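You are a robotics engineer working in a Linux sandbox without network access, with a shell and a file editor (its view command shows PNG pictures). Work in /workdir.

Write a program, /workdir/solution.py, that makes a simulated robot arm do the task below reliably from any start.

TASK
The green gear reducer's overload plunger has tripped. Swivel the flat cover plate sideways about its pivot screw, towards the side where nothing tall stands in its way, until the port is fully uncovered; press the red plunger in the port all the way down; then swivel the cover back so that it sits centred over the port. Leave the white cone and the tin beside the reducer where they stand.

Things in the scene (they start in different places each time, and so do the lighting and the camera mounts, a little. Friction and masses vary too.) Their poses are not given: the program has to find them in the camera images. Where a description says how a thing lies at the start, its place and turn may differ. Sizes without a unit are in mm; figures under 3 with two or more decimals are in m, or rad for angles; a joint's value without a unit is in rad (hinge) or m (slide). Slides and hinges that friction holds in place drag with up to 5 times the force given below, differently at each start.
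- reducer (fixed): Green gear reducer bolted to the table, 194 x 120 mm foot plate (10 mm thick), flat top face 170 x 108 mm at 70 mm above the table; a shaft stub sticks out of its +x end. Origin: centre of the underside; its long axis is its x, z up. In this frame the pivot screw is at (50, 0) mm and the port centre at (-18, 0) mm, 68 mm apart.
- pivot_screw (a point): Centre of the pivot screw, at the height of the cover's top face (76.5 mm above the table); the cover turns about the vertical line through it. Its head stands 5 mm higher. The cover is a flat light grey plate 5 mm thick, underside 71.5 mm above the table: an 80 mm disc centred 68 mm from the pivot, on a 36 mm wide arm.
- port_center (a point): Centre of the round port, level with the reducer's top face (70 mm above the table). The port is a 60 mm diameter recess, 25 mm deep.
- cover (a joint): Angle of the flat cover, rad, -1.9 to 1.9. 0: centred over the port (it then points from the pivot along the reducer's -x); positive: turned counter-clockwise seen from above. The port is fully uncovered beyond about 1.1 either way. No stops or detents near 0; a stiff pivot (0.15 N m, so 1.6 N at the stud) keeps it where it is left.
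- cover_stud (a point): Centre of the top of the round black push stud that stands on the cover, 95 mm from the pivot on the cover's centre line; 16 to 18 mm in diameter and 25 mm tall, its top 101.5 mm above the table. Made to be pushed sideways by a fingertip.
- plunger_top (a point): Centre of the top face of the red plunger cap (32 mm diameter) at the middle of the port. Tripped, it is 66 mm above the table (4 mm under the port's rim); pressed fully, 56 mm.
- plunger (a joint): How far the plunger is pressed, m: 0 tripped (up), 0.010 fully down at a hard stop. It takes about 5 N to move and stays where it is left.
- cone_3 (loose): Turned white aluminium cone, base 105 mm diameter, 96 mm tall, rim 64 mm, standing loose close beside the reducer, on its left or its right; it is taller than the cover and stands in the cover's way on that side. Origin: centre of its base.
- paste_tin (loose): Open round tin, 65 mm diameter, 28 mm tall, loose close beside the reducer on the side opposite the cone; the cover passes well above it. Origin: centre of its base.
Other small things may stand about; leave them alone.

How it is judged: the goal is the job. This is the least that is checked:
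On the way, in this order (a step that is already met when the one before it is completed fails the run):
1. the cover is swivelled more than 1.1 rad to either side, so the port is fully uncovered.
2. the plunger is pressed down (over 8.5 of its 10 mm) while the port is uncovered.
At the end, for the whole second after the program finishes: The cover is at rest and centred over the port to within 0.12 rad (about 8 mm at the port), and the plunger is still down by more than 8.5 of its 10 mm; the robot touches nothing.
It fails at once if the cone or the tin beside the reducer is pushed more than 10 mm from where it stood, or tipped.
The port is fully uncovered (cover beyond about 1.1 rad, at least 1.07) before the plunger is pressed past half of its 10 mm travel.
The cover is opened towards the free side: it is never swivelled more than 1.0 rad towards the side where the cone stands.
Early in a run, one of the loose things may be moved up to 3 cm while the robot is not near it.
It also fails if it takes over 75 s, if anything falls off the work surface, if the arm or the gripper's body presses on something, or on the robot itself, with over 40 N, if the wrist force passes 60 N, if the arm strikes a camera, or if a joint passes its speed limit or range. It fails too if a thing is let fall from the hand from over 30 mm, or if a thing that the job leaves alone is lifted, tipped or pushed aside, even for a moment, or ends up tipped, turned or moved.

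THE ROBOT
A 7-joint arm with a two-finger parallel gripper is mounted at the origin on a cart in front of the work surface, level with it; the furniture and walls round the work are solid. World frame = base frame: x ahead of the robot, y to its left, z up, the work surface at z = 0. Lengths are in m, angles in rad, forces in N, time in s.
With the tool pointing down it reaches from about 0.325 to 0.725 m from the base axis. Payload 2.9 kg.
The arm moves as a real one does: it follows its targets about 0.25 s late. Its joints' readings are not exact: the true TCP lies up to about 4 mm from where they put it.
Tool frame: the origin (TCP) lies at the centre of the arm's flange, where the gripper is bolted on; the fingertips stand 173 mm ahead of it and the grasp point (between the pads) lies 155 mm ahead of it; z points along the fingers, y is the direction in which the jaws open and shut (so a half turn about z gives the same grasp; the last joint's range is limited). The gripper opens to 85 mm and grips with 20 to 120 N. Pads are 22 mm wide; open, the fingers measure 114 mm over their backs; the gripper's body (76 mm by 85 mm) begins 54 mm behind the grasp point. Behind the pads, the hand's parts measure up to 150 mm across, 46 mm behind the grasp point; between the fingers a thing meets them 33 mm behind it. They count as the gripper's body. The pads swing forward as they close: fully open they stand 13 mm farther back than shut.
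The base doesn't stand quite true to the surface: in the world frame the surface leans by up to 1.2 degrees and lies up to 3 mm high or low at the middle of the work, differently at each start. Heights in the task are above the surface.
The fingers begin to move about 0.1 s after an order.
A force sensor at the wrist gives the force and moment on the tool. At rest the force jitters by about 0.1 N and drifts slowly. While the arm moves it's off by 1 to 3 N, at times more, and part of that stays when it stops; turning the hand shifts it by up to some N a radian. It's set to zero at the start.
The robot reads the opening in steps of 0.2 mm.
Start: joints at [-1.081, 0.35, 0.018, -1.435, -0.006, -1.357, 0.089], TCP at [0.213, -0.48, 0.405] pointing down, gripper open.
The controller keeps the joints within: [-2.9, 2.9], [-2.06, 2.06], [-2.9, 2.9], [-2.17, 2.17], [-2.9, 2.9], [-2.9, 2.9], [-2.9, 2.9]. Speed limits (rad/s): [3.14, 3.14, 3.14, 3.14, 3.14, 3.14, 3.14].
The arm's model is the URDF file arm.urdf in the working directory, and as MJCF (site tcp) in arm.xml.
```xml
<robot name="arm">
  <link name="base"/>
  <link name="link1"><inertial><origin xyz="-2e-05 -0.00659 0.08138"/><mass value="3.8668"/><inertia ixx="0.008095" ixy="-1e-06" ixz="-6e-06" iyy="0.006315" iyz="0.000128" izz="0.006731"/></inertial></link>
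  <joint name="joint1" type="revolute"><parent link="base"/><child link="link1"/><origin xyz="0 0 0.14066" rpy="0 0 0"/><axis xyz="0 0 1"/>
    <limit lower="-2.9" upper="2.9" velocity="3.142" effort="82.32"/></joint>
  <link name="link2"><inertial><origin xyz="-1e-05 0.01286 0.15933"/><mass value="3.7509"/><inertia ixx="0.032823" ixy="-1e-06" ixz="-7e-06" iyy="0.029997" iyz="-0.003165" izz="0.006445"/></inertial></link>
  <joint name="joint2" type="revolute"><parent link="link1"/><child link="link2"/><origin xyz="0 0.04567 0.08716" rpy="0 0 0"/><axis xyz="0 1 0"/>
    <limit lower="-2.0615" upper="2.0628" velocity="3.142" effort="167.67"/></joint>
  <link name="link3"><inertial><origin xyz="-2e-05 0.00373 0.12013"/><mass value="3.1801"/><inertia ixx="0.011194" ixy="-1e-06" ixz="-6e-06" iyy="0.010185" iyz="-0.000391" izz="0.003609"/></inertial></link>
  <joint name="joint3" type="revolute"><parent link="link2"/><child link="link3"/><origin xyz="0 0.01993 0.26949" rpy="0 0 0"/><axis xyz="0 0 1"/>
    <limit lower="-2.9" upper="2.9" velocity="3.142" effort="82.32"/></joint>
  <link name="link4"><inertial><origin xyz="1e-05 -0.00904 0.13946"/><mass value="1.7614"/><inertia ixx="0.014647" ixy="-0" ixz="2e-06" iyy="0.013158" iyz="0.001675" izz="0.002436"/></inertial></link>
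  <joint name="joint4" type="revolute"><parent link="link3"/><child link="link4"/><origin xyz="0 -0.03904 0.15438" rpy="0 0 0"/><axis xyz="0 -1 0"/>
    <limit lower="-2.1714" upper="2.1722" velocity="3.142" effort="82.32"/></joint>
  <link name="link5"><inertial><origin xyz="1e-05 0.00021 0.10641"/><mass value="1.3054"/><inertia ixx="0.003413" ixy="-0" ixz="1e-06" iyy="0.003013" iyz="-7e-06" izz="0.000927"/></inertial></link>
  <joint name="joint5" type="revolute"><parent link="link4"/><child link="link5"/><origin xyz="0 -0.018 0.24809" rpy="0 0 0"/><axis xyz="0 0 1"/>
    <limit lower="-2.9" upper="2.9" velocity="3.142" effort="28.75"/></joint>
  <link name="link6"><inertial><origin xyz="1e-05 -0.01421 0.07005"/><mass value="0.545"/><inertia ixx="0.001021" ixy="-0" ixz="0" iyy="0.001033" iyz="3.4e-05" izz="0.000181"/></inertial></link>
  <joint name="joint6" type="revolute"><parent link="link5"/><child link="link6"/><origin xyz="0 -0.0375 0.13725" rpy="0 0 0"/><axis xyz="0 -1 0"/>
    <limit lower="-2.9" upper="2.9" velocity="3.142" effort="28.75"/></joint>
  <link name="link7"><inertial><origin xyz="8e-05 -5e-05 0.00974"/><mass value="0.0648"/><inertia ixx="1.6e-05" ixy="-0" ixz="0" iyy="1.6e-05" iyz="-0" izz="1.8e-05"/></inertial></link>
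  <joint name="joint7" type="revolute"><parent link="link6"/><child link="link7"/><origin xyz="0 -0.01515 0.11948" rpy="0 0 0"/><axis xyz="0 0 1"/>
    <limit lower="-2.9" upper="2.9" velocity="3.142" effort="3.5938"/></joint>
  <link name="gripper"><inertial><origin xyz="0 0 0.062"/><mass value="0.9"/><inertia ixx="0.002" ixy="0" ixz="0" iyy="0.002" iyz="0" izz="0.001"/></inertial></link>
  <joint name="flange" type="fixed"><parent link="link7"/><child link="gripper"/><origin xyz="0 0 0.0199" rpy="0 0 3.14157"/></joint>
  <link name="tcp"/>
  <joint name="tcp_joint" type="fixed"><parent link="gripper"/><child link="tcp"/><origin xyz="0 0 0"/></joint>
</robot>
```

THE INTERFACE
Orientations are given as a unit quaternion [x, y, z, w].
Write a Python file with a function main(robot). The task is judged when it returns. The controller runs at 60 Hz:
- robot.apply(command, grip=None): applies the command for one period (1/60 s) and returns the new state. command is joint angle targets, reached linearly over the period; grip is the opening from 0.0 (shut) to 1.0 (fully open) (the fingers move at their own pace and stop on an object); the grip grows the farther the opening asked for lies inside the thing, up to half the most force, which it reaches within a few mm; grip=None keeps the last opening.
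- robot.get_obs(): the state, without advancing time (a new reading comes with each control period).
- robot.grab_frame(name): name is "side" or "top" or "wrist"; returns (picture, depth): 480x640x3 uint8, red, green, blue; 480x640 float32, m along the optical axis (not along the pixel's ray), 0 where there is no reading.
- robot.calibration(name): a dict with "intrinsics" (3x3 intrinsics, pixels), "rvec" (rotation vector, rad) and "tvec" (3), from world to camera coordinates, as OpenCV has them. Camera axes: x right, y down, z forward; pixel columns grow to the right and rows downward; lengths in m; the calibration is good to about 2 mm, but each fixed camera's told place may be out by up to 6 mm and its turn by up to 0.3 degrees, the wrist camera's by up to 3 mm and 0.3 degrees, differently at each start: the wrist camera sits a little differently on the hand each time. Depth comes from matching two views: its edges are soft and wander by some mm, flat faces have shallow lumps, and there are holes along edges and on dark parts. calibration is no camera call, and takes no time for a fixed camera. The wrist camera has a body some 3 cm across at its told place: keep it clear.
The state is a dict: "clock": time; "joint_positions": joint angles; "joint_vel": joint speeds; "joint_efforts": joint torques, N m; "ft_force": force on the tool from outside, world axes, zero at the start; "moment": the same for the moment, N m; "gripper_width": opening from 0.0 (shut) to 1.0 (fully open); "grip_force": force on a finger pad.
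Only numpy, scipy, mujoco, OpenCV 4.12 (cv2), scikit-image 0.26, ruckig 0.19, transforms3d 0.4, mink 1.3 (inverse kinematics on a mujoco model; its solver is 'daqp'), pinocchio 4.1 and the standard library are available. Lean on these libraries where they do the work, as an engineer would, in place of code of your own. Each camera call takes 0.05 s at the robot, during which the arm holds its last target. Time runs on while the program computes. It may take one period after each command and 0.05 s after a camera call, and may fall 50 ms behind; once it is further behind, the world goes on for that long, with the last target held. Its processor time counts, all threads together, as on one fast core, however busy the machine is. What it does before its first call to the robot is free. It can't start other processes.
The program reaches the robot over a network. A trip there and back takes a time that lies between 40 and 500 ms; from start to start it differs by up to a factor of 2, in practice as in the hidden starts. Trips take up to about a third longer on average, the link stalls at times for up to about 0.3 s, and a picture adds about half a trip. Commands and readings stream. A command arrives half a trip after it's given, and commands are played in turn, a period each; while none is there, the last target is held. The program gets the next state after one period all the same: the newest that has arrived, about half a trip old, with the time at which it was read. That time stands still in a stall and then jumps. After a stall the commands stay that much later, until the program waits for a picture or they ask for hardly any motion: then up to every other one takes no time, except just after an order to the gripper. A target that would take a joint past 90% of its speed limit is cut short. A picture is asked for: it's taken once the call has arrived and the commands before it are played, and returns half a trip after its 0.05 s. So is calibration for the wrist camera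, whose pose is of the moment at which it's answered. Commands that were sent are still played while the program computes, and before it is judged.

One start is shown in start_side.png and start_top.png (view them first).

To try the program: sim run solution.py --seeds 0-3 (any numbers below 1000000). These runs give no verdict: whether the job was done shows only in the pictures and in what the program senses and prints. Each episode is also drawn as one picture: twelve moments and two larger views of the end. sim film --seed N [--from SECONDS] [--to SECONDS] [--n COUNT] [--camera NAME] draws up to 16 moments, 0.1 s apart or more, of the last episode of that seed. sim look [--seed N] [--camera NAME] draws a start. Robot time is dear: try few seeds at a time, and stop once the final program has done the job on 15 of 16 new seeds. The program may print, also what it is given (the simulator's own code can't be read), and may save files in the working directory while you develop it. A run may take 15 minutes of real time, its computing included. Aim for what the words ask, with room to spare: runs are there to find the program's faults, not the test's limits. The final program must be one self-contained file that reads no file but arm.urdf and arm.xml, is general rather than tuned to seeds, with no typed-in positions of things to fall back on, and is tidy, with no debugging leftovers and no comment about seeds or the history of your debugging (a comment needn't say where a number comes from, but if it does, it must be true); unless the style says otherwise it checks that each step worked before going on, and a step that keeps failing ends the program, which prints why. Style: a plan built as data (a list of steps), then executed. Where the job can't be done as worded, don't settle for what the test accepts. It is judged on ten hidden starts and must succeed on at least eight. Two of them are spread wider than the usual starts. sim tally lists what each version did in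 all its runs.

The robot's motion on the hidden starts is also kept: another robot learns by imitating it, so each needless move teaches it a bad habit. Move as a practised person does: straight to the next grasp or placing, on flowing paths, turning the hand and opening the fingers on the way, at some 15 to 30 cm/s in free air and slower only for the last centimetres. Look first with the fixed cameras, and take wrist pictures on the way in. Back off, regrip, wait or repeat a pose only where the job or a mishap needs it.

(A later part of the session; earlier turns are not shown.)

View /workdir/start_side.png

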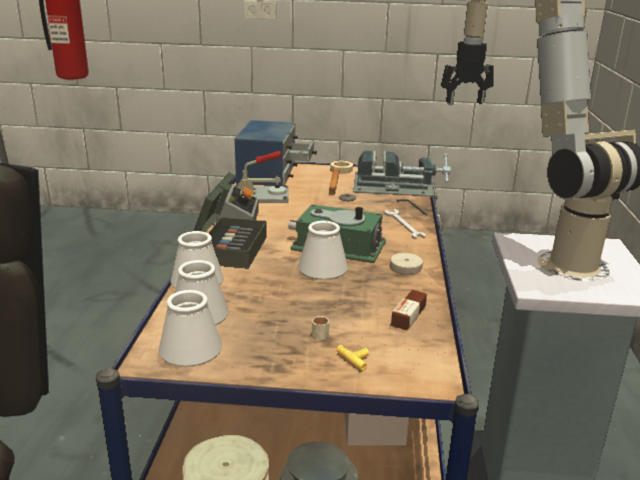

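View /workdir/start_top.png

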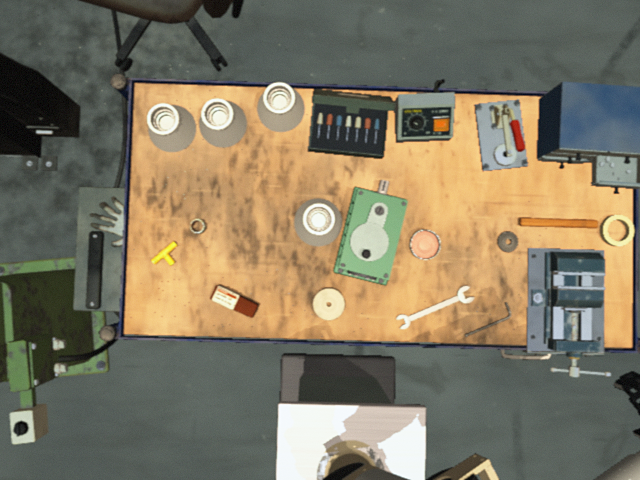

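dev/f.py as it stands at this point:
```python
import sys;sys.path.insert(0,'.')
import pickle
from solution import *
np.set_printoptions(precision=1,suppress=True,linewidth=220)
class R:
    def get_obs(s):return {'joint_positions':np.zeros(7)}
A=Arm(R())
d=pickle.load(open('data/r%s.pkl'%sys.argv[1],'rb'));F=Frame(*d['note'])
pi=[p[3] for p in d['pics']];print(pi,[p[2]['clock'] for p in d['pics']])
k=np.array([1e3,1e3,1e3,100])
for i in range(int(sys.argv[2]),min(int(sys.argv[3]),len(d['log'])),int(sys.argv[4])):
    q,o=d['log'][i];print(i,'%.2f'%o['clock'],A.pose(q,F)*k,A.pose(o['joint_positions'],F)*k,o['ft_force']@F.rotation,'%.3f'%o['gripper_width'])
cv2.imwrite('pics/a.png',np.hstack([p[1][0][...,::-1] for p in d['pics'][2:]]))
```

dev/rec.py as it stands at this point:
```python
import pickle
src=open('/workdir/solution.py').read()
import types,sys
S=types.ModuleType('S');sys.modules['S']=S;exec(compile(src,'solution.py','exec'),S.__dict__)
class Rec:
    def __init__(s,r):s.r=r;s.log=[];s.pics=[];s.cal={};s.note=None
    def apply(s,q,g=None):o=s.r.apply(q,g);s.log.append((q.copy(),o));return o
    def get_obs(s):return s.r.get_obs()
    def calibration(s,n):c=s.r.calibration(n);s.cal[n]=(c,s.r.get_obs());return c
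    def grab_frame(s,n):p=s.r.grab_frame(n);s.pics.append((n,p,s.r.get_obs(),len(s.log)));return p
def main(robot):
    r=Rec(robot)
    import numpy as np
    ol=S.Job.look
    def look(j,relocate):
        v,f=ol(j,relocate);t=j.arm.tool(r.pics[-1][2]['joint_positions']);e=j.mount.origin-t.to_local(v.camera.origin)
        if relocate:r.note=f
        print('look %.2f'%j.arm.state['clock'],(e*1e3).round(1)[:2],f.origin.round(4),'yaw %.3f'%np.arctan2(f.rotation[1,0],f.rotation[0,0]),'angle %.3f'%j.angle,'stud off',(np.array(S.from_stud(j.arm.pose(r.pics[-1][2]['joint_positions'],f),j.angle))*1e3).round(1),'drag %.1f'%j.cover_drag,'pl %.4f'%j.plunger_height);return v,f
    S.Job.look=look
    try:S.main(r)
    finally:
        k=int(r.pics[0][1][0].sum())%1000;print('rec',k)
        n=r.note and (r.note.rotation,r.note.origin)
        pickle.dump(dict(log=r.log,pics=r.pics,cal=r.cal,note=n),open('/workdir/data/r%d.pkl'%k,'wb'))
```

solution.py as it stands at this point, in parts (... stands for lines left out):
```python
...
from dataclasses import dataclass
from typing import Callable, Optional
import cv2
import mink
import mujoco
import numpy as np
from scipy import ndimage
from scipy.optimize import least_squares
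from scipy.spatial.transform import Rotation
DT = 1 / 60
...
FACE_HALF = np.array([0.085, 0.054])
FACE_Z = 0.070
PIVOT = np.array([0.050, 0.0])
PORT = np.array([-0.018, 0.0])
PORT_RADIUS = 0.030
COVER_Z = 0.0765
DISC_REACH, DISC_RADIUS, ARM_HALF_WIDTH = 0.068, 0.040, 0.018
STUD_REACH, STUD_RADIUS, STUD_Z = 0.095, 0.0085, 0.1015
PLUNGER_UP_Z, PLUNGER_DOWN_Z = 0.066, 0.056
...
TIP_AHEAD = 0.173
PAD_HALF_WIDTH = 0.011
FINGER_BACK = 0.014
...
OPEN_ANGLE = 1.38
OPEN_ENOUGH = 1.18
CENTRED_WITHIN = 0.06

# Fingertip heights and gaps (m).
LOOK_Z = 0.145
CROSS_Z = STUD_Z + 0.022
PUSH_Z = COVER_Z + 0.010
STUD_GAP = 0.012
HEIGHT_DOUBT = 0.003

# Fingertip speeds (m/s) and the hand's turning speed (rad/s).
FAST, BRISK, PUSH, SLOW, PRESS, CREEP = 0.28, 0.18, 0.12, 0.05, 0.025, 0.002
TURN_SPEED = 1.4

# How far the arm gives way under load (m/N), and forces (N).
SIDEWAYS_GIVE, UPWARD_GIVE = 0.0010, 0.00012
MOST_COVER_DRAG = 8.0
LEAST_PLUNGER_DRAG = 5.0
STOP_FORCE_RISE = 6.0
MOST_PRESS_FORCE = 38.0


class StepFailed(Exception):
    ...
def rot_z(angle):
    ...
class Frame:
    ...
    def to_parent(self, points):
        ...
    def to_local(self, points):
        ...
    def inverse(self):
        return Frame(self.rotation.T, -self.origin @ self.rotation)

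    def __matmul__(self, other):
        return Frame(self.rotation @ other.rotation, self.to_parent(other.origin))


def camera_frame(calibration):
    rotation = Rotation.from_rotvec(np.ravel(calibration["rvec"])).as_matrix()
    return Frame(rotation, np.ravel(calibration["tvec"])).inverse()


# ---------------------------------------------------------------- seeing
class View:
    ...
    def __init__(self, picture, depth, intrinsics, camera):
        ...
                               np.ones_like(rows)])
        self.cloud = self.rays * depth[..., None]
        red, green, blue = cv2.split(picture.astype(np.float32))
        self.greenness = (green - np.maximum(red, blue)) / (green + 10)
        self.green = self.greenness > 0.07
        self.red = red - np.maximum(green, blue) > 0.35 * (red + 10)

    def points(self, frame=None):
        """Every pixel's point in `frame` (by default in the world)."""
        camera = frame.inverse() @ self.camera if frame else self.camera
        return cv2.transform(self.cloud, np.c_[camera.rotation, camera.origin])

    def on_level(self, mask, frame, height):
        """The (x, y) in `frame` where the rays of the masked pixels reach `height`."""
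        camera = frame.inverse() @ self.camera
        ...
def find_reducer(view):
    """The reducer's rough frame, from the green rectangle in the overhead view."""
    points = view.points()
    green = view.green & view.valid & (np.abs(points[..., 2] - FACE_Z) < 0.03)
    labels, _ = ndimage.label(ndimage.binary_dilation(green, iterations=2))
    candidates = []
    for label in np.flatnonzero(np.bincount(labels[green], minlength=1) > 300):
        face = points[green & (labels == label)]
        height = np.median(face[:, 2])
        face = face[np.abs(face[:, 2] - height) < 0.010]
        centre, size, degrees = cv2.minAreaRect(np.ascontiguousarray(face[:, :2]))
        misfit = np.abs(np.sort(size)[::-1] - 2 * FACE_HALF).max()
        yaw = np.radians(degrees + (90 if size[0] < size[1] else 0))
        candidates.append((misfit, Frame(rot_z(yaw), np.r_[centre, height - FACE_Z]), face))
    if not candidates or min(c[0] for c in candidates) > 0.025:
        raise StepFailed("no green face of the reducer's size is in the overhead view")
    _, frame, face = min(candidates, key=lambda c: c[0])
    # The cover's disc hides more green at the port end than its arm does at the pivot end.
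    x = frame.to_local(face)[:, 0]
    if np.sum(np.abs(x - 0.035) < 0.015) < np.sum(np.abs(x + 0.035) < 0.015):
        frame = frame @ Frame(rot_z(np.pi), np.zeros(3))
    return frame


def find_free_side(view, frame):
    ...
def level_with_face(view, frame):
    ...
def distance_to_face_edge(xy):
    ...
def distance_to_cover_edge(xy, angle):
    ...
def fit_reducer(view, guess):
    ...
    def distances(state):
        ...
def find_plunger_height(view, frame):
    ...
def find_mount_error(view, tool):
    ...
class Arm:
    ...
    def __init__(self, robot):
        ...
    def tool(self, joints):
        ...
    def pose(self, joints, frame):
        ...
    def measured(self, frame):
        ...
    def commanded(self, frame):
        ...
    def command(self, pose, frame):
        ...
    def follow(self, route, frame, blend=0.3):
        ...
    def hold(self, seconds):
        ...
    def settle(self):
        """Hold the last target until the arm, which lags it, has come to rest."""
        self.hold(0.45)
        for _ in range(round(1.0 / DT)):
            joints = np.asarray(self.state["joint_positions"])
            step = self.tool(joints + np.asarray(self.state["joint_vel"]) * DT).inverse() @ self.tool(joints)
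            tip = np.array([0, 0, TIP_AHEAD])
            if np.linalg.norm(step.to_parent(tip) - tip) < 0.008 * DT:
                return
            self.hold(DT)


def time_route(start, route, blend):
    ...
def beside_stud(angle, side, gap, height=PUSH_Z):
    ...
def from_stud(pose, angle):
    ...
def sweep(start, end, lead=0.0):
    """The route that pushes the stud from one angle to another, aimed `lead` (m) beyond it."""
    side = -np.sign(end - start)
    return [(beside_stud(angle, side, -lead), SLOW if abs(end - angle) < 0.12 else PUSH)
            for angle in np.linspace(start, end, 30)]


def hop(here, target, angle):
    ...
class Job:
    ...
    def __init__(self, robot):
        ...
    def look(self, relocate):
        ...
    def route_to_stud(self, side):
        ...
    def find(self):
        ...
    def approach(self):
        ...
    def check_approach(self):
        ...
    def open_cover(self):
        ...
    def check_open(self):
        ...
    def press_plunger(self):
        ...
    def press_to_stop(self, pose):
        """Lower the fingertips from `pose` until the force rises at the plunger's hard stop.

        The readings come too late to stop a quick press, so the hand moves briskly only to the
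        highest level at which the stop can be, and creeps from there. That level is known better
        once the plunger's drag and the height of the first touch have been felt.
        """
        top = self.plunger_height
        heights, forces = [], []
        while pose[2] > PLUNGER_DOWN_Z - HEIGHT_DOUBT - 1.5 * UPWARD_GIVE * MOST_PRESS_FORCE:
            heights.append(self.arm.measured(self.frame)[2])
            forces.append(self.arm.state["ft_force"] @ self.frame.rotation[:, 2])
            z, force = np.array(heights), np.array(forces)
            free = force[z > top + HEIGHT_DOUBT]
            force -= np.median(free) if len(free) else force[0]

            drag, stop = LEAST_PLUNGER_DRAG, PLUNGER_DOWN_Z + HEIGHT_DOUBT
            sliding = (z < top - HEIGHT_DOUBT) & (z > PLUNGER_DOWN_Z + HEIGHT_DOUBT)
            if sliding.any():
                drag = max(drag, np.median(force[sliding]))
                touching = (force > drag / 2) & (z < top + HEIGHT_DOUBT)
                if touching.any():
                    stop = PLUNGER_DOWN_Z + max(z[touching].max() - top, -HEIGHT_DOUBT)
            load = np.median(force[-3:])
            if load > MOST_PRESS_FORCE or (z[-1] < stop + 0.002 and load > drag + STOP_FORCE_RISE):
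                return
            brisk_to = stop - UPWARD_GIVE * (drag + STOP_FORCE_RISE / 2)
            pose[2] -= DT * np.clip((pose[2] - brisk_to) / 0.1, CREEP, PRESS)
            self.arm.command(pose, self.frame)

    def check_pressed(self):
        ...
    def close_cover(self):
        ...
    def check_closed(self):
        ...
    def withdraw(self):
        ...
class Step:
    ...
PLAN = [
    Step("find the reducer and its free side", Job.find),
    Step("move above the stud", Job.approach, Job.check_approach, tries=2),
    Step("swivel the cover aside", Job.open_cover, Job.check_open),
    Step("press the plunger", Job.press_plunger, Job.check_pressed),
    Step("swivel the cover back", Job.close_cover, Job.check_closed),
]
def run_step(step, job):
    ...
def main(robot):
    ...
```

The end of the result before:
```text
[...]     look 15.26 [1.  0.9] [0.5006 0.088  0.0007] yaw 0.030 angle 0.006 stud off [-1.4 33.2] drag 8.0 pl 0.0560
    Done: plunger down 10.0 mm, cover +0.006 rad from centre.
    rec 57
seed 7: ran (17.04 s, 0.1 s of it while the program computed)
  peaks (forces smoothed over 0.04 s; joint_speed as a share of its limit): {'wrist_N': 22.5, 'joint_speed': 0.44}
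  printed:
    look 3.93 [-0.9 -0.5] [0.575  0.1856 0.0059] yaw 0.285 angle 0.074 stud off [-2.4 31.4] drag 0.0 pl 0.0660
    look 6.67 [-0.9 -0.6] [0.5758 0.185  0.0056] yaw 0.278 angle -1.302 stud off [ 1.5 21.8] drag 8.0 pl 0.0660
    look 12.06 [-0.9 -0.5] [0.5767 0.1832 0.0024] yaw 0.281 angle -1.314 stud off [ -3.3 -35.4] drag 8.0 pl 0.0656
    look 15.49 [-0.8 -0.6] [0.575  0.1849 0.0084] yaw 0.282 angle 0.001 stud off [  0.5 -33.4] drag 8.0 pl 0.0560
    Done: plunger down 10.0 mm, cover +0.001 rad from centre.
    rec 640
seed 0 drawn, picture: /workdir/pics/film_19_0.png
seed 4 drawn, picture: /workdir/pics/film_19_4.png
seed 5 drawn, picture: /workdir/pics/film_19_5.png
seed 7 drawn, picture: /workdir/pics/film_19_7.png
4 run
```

```bash
cd /workdir; cat > dev/plot.py <<'E'
import sys;sys.path.insert(0,'.')
import pickle,glob
from solution import *
class R:
    def get_obs(s):return {'joint_positions':np.zeros(7)}
A=Arm(R());rows=[]
for f in sorted(glob.glob('data/r*'))[:4]:
    d=pickle.load(open(f,'rb'));L=d['log'];F=Frame(*d['note'])
    t=np.array([o['clock'] for q,o in L]);P=np.array([A.pose(o['joint_positions'],F) for q,o in L]);C=np.array([A.pose(q,F) for q,o in L]);Fo=np.array([o['ft_force'] for q,o in L])
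    tt=np.arange(0,t[-1],.05);Pi=np.c_[[np.interp(tt,t,P[:,i]) for i in range(3)]].T;v=np.linalg.norm(np.gradient(Pi,.05,axis=0),axis=1)
    im=np.full((330,1800,3),255,'u1')
    for s in range(18):cv2.line(im,(s*80,0),(s*80,330),(225,)*3);cv2.putText(im,str(s),(s*80,12),0,.4,0)
    def pl(x,y,c):cv2.polylines(im,[np.c_[x,y].astype('i4')],False,c,1,cv2.LINE_AA)
    pl(tt*80,320-v*900,(255,0,0));pl(t*80,320-(P[:,2]-.04)*2800,(0,140,0));pl(t*80,320-(C[:,2]-.04)*2800,(150,220,150));pl(t*80,320-np.linalg.norm(Fo,axis=1)*8,(0,0,255))
    pl(1600-P[:,1]*1500,110-P[:,0]*1500,(0,0,0));cv2.circle(im,(1600,137),45,(0,0,255));cv2.putText(im,f,(1450,320),0,.5,0)
    rows.append(im)
cv2.imwrite('pics/a.png',np.vstack(rows))
E
python dev/plot.py
```

View /workdir/pics/a.png

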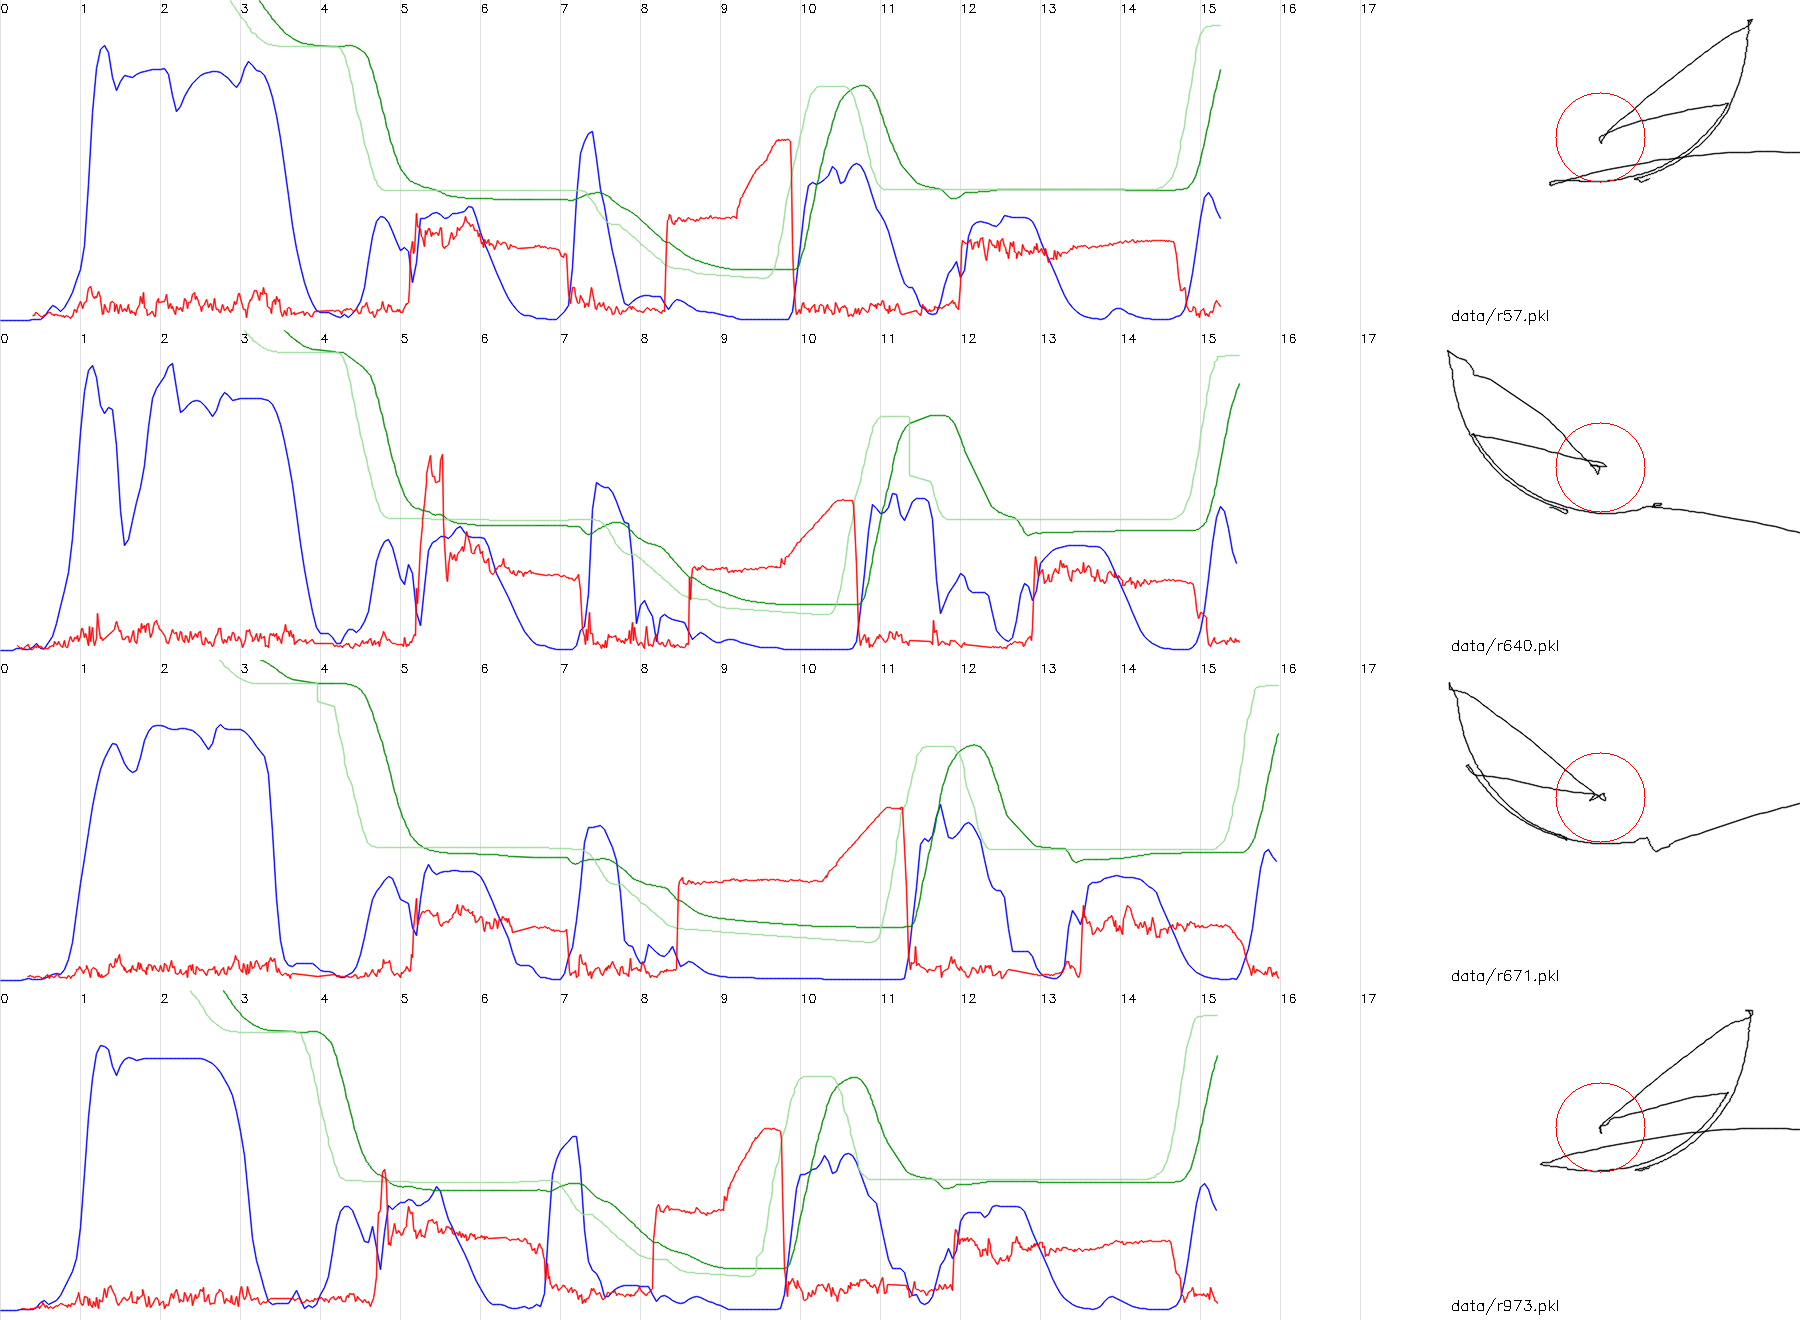

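```bash
cd /workdir; python dev/f.py 640 262 310 2 | cut -c1-130;  python dev/f.py 973 236 266 2 | cut -c1-130
```

```text
[0, 224, 376, 690, 877] [0.2, 4.0917, 6.825, 12.375, 15.6583]
262 4.79 [-42.9 -34.7  88.1   7.5] [-42.1 -36.6 121.8   6.1] [-0.7  2.   0.8] 0.000
264 4.83 [-43.3 -31.5  87.4   6.5] [-42.  -37.7 117.8   6.4] [-1.  1. -0.] 0.000
266 4.86 [-43.9 -27.8  87.1   4.7] [-42.1 -38.9 113.7   6.6] [-0.6  0.3 -1. ] 0.000
268 4.88 [-44.6 -24.   87.1   2.1] [-42.1 -39.6 110.8   6.7] [-0.9 -0.3 -0.5] 0.000
270 4.92 [-45.4 -20.1  87.   -1.2] [-42.3 -40.4 106.1   6.8] [-0.7 -0.3  0.1] 0.000
272 4.96 [-46.2 -16.1  87.   -5.1] [-42.5 -40.7 102.7   6.8] [-0.3  0.5  0.4] 0.000
274 4.97 [-46.8 -12.2  87.   -9.1] [-42.6 -40.8 101.2   6.7] [0.3 0.5 0.4] 0.000
276 5.03 [-47.3  -8.2  87.  -13.2] [-43.  -40.7  97.3   5.8] [-0.1  0.6  0.2] 0.000
278 5.06 [-47.6  -4.3  87.  -17.3] [-43.4 -40.1  95.2   4.9] [-0.4 -1.4 -0.7] 0.000
280 5.09 [-47.7  -0.3  87.  -21.4] [-44.  -37.6  93.5   3.8] [-0.3  0.4 -0.3] 0.000
282 5.12 [-47.7   3.7  86.9 -25.5] [-44.4 -34.4  92.1   2.4] [ 0.1  0.9 -0.5] 0.000
284 5.16 [-47.6   7.7  86.9 -29.6] [-44.6 -31.2  91.2   0.6] [-0.4 -0.4 -1.1] 0.000
286 5.19 [-47.2  11.7  86.9 -33.7] [-44.9 -28.6  90.5  -1.5] [ 0.4 -1.7  0.4] -0.000
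288 5.22 [-46.7  15.6  86.9 -37.8] [-45.  -28.6  90.4  -3.1] [ 0.3 -5.   3. ] -0.000
290 5.26 [-46.1  19.6  86.9 -41.9] [-45.5 -28.   90.1  -6.2] [-1.7 -8.2 10.1] -0.000
292 5.28 [-45.3  23.5  86.8 -46. ] [-45.9 -27.4  89.9  -8.7] [-4.1 -9.6 12.5] -0.000
294 5.33 [-44.3  27.4  86.8 -50.1] [-46.7 -24.2  89.6 -12.9] [-7.2 -8.7 17.7] -0.000
296 5.35 [-43.1  31.2  86.8 -54.2] [-47.3 -21.5  89.4 -15.5] [-7.2 -9.6 19.8] -0.000
298 5.39 [-41.8  35.   86.8 -58.3] [-48.1 -16.6  88.9 -20.1] [-5.8 -8.4 20.2] -0.000
300 5.42 [-40.4  38.7  86.8 -62.4] [-48.6 -12.6  88.3 -23.8] [-5.2 -7.1 19.8] -0.000
302 5.46 [-38.8  42.3  86.7 -66.5] [-48.8  -8.6  88.2 -27.5] [-5.7 -6.3 19.2] -0.000
304 5.49 [-37.1  45.9  86.7 -70.6] [-49.   -4.5  88.3 -31.4] [-8.4 -6.  18.4] -0.000
306 5.53 [-35.2  49.4  86.7 -74.7] [-48.9  -0.2  88.2 -35.3] [-10.4  -4.8  21.6] -0.000
308 5.56 [-33.1  52.9  86.7 -78.8] [-48.5   4.1  87.6 -39.3] [-8.  -6.4  8.5] -0.000
[0, 186, 333, 620, 855] [0.2667, 3.5917, 6.3, 11.3083, 15.425]
236 4.49 [-46.4   6.4  86.1  19.9] [-43.5  36.8  99.   -1.6] [-1.   0.7 -0.6] 0.000
238 4.53 [-46.4   2.4  86.1  24. ] [-43.7  34.9  95.9  -0.9] [-0.5  0.2 -0.8] 0.000
240 4.57 [-46.3  -1.6  86.   28.1] [-44.   33.6  93.9   0. ] [-0.6  0.3 -0.9] 0.000
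242 4.60 [-46.1  -5.6  86.   32.2] [-44.3  31.9  92.3   1.3] [-0.7  0.7 -0.3] 0.000
244 4.62 [-45.6  -9.6  86.   36.3] [-44.5  30.2  91.3   2.4] [-0.2 -0.3 -0.3] 0.000
246 4.67 [-45.  -13.5  86.   40.4] [-44.8  26.7  89.9   4.8] [-0.8 -0.9 -0.6] 0.000
248 4.70 [-44.3 -17.4  85.9  44.5] [-45.1  23.4  88.9   7. ] [-1.5  2.2  3.3] -0.000
250 4.73 [-43.3 -21.3  85.9  48.6] [-45.5  21.5  88.4   9.4] [-2.5  3.2 11.5] -0.000
252 4.76 [-42.3 -25.2  85.9  52.7] [-45.8  21.7  88.2  12.1] [-3.8  6.2 10.2] -0.000
254 4.80 [-41.  -29.   85.9  56.8] [-46.4  19.3  87.3  16.3] [-6.3  6.9 14.9] -0.000
256 4.83 [-39.6 -32.7  85.8  60.9] [-46.8  15.3  86.7  19.5] [-5.9  5.6 13.4] -0.000
258 4.87 [-38.1 -36.4  85.8  65. ] [-47.1  11.6  85.6  23. ] [-2.8  5.3  5.9] -0.000
260 4.89 [-36.4 -40.   85.8  69.1] [-47.2   8.9  85.   25.6] [-3.5  5.6  6.2] -0.000
262 4.93 [-34.6 -43.5  85.8  73.2] [-47.4   4.3  84.6  30.3] [-4.5  7.   6.9] -0.000
264 4.97 [-32.6 -47.   85.8  77.3] [-47.3   0.4  84.2  34.1] [-4.9  5.6  6.2] -0.000
```

```bash
cd /workdir; python - <<'E'
s=open('solution.py').read()
def R(a,b):
    global s
    assert s.count(a)==1,a
    s=s.replace(a,b)
R("PUSH_Z = COVER_Z + 0.010","PUSH_Z = COVER_Z + 0.009")
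R("""    return [(beside_stud(angle, side, -lead), SLOW if abs(end - angle) < 0.12 else PUSH)
            for angle in np.linspace(start, end, 30)]""","""    stroke = [(beside_stud(angle, side, -lead), SLOW if abs(end - angle) < 0.12 else PUSH)
              for angle in np.linspace(start, end, 30)]
    return [(beside_stud(start, side, 0), SLOW)] + stroke""")
R("0.025, 0.002\n","0.025, 0.003\n")
R("""# How far the arm gives way under load (m/N), and forces (N).
SIDEWAYS_GIVE, UPWARD_GIVE = 0.0010, 0.00012
""","""# How far the arm gives way under load (m/N). The upward give holds at a reach of
# GIVE_REACH (m) and is scaled with the square of the reach.
SIDEWAYS_GIVE, UPWARD_GIVE, GIVE_REACH = 0.0010, 0.00012, 0.49

# Forces (N).
""")
R("""        heights, forces = [], []
        while pose[2] > PLUNGER_DOWN_Z - HEIGHT_DOUBT - 1.5 * UPWARD_GIVE * MOST_PRESS_FORCE:""","""        give = UPWARD_GIVE * (np.linalg.norm(self.frame.to_parent(pose[:3])[:2]) / GIVE_REACH) ** 2
        heights, forces = [], []
        while pose[2] > PLUNGER_DOWN_Z - HEIGHT_DOUBT - 1.5 * give * MOST_PRESS_FORCE:""")
R("stop - UPWARD_GIVE * (drag","stop - give * (drag")
R("""            joints = np.asarray(self.state["joint_positions"])
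            step = self.tool(joints + np.asarray(self.state["joint_vel"]) * DT).inverse() @ self.tool(joints)
            tip = np.array([0, 0, TIP_AHEAD])
            if np.linalg.norm(step.to_parent(tip) - tip) < 0.008 * DT:
                return
""","""            joints, speeds = self.state["joint_positions"], self.state["joint_vel"]
            step = self.pose(joints + DT * speeds, WORLD) - self.pose(joints, WORLD)
            if np.linalg.norm(step[:3]) < RESTING * DT:
                return
""")
R("TURN_SPEED = 1.4\n","RESTING = 0.008\nTURN_SPEED = 1.4\n")
R("def camera_frame(","WORLD = Frame(np.eye(3), np.zeros(3))\n\n\ndef camera_frame(")
R('''    def points(self, frame=None):
        """Every pixel's point in `frame` (by default in the world)."""
        camera = frame.inverse() @ self.camera if frame else self.camera''','''    def points(self, frame):
        """Every pixel's point in `frame`."""
        camera = frame.inverse() @ self.camera''')
R("view.points()","view.points(WORLD)")
open('solution.py','w').write(s)
r=open('dev/rec.py').read()
r=r.replace("    try:S.main(r)","""    osw=S.sweep;n=[0]
    def sweep(a,b,lead=0.):
        n[0]+=1
        if n[0]==1:b*=.6
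        if n[0]==3:lead+=.013
        return osw(a,b,lead)
    S.sweep=sweep
    op=S.Job.press_to_stop;m=[0]
    def press(j,p):
        m[0]+=1
        if m[0]==1:p[2]=.060;j.arm.follow([(p,.025)],j.frame);j.arm.hold(.4)
        else:op(j,p)
    S.Job.press_to_stop=press
    try:S.main(r)""")
open('dev/fault.py','w').write(r)
E
rm data/r*; sim run dev/fault.py --seeds 6,7; sed -i 's/\*80/*55/g;s/range(18)/range(27)/' dev/plot.py; python dev/plot.py
```

View /workdir/pics/a.png

```text
seed 6: ran (26.5 s, 0.17 s of it while the program computed)
  peaks (forces smoothed over 0.04 s; joint_speed as a share of its limit): {'wrist_N': 29.94, 'joint_speed': 0.51}
  printed:
    look 3.45 [-0.7  1.2] [0.5357 0.0185 0.0063] yaw 0.639 angle -0.070 stud off [-10.2 -18.4] drag 0.0 pl 0.0660
    look 5.92 [-0.7  1. ] [0.5366 0.0139 0.0068] yaw 0.638 angle 0.799 stud off [  0.9 -22.5] drag 1.9 pl 0.0660
    swivel the cover aside: try 1 of 3 failed: the cover stands at 0.80 rad and the port is not clear
    look 7.48 [-0.7  1.1] [0.5354 0.0135 0.0059] yaw 0.631 angle 1.405 stud off [  3.6 -21.5] drag 0.0 pl 0.0660
    look 11.86 [-0.8  1.1] [0.5377 0.0135 0.0022] yaw 0.623 angle 1.414 stud off [ 0.6 33.9] drag 0.0 pl 0.0658
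    press the plunger: try 1 of 3 failed: the plunger is 8.1 mm short of its stop
    look 17.94 [-0.8  1. ] [0.5377 0.0138 0.0024] yaw 0.624 angle 1.416 stud off [ 0.8 33.9] drag 0.0 pl 0.0641
    look 21.68 [-0.7  1.1] [0.5363 0.0155 0.0106] yaw 0.631 angle -0.122 stud off [ 2.6 47.8] drag 0.0 pl 0.0559
    swivel the cover back: try 1 of 3 failed: the cover stands -0.12 rad off centre
    look 24.88 [-0.8  1. ] [0.5353 0.0142 0.009 ] yaw 0.628 angle -0.002 stud off [  0.4 -34.5] drag 0.0 pl 0.0559
    Done: plunger down 10.1 mm, cover -0.002 rad from centre.
    rec 961
seed 7: ran (23.75 s, 0.17 s of it while the program computed)
  peaks (forces smoothed over 0.04 s; joint_speed as a share of its limit): {'wrist_N': 15.21, 'joint_speed': 0.43}
  printed:
    look 3.93 [-0.9 -0.5] [0.575  0.1856 0.0059] yaw 0.285 angle 0.074 stud off [-2.4 31.4] drag 0.0 pl 0.0660
    look 6.29 [-0.9 -0.5] [0.5754 0.1851 0.006 ] yaw 0.275 angle -0.727 stud off [-0.3 22. ] drag 7.7 pl 0.0660
    swivel the cover aside: try 1 of 3 failed: the cover stands at -0.73 rad and the port is not clear
    look 8.05 [-0.9 -0.5] [0.5758 0.185  0.0056] yaw 0.280 angle -1.322 stud off [ 0.2 22.1] drag 0.0 pl 0.0660
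    look 12.41 [-0.9 -0.6] [0.5772 0.1857 0.0028] yaw 0.283 angle -1.328 stud off [  0.9 -33.7] drag 0.0 pl 0.0656
    press the plunger: try 1 of 3 failed: the plunger is 5.7 mm short of its stop
    look 18.64 [-0.9 -0.5] [0.5769 0.1854 0.0037] yaw 0.283 angle -1.328 stud off [  0.9 -34.4] drag 0.0 pl 0.0617
    look 22.02 [-1.  -0.7] [0.5753 0.1848 0.008 ] yaw 0.281 angle 0.053 stud off [  2.  -38.7] drag 0.0 pl 0.0560
    Done: plunger down 10.0 mm, cover +0.053 rad from centre.
    rec 640
seed 6 drawn, picture: /workdir/pics/film_21_6.png
seed 7 drawn, picture: /workdir/pics/film_21_7.png
2 run
```

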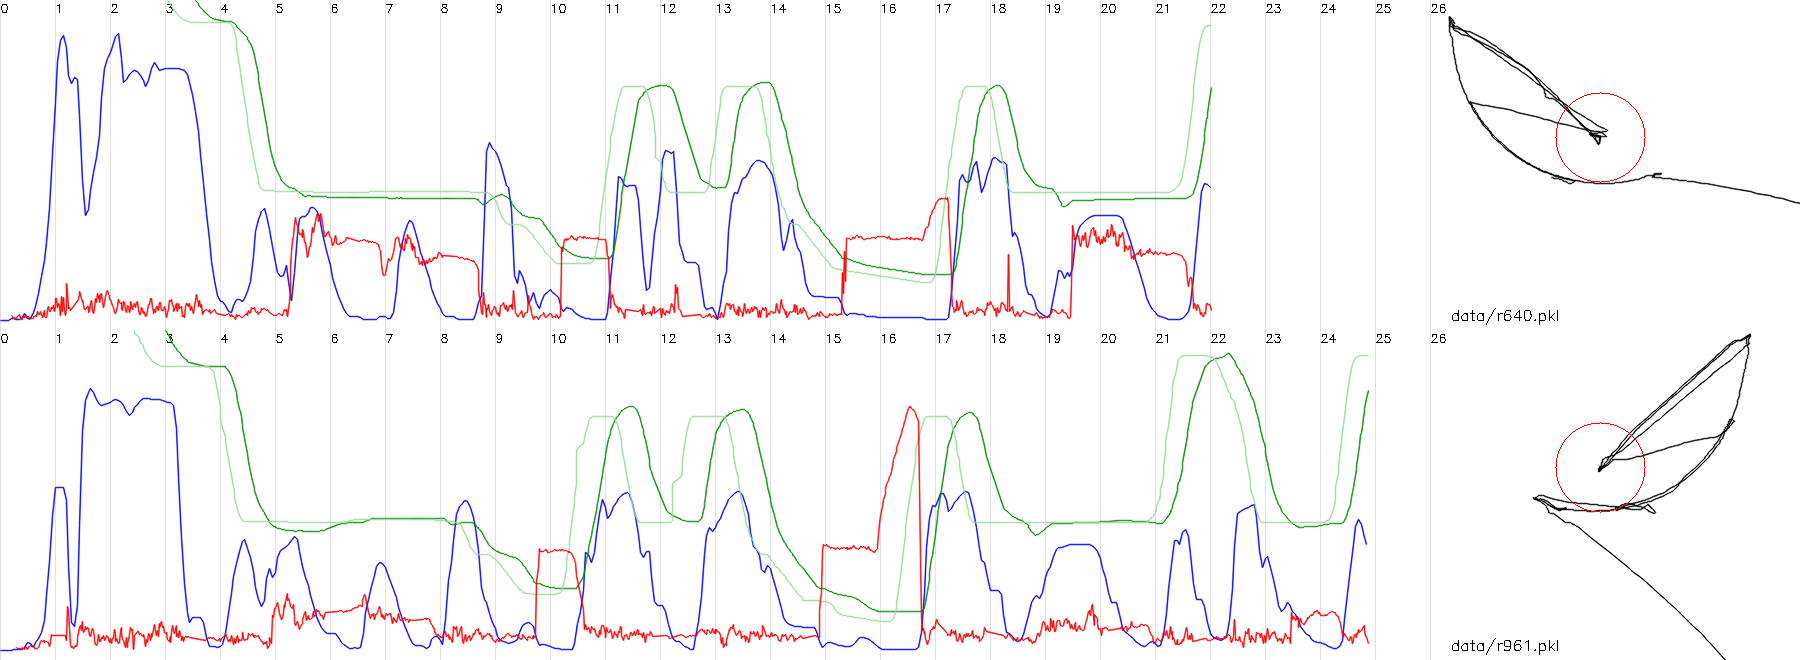

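```bash
cd /workdir; python dev/f.py 640 0 2000 1 | awk '$2>18.1 && $2<18.5' | cut -c1-130; sim film --seed 7 --from 17.9 --to 18.7 --n 6 --camera side
```

```text
1020 18.12 [  60.7  100.5  108.8 -132.8] [  37.2   62.   123.7 -134. ] [-0.2  0.3 -0.1] 0.000
1021 18.14 [  60.7  100.5  106.8 -132.8] [  38.9   64.5  123.7 -133.9] [-0.3  1.  -1.2] 0.000
1022 18.16 [  60.7  100.5  104.8 -132.8] [  40.6   66.9  123.7 -133.9] [ 0.5  0.6 -0.3] 0.000
1023 18.18 [  60.7  100.5  102.8 -132.8] [  42.3   69.3  123.6 -133.9] [ 0.9 -0.  -0.5] 0.000
1024 18.19 [  60.7  100.5  100.8 -132.8] [  43.9   71.7  123.4 -133.8] [ 1.4 -0.3 -0.5] 0.000
1025 18.21 [  60.7  100.5   98.8 -132.8] [  45.4   74.2  123.1 -133.8] [ 1.8 -0.9  0.8] 0.000
1026 18.23 [  60.7  100.5   96.9 -132.8] [  46.9   76.6  122.7 -133.7] [ 1.6 -0.8  1.4] 0.000
1027 18.24 [  60.7  100.5   95.  -132.8] [  48.3   79.2  122.2 -133.6] [ 1.4 -0.1  1.3] 0.000
1028 18.26 [  60.7  100.5   93.3 -132.8] [  49.6   81.7  121.6 -133.4] [ 1.9 -0.3  0.1] 0.000
1029 18.27 [  60.7  100.5   91.7 -132.8] [  50.8   84.3  120.9 -133.3] [-0.2 -1.2  0.7] 0.000
1030 18.29 [  60.7  100.5   90.2 -132.8] [  52.    86.9  120.1 -133.1] [-0.7 -0.9 -0.2] 0.000
1031 18.30 [  60.7  100.5   89.  -132.8] [  52.5   88.2  119.6 -133. ] [ 1.  -0.9 -0.1] 0.000
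1032 18.32 [  60.7  100.5   88.  -132.8] [  53.2   90.9  118.6 -132.8] [-0.5 -0.9  0.3] 0.000
1033 18.34 [  60.7  100.5   87.2 -132.8] [  54.2   95.2  116.9 -132.5] [ 0.4  8.1 -0.9] 0.000
1034 18.35 [  60.7  100.5   86.5 -132.8] [  54.4   95.8  116.3 -132.4] [0.8 0.9 0.9] 0.000
1035 18.36 [  60.7  100.5   86.1 -132.8] [  54.6   96.5  115.6 -132.4] [0.3 1.  0.1] 0.000
1036 18.39 [  60.7  100.5   85.8 -132.8] [  55.    98.1  112.8 -132.3] [0.7 1.2 0.6] 0.000
1037 18.41 [  60.7  100.5   85.6 -132.8] [  55.3   98.1  111.3 -132.4] [0.4 1.5 0.7] 0.000
1038 18.43 [  60.7  100.5   85.5 -132.8] [  55.7   97.9  109.8 -132.5] [0.1 0.3 0.7] 0.000
1039 18.44 [  60.7  100.5   85.5 -132.8] [  56.3   97.7  108.2 -132.6] [ 0.3 -0.4  0.6] 0.000
1040 18.46 [  60.7  100.5   85.5 -132.8] [  56.8   97.5  106.7 -132.7] [-0.1  0.3  0.3] 0.000
1041 18.48 [  60.7  100.5   85.5 -132.8] [  57.2   97.4  105.1 -132.7] [-0.5  0.5  0.3] 0.000
1042 18.49 [  60.7  100.5   85.5 -132.8] [  57.7   97.3  103.5 -132.8] [0.7 0.4 0.2] 0.000
picture: /workdir/pics/part_0_7.png
```

View /workdir/pics/part_0_7.png

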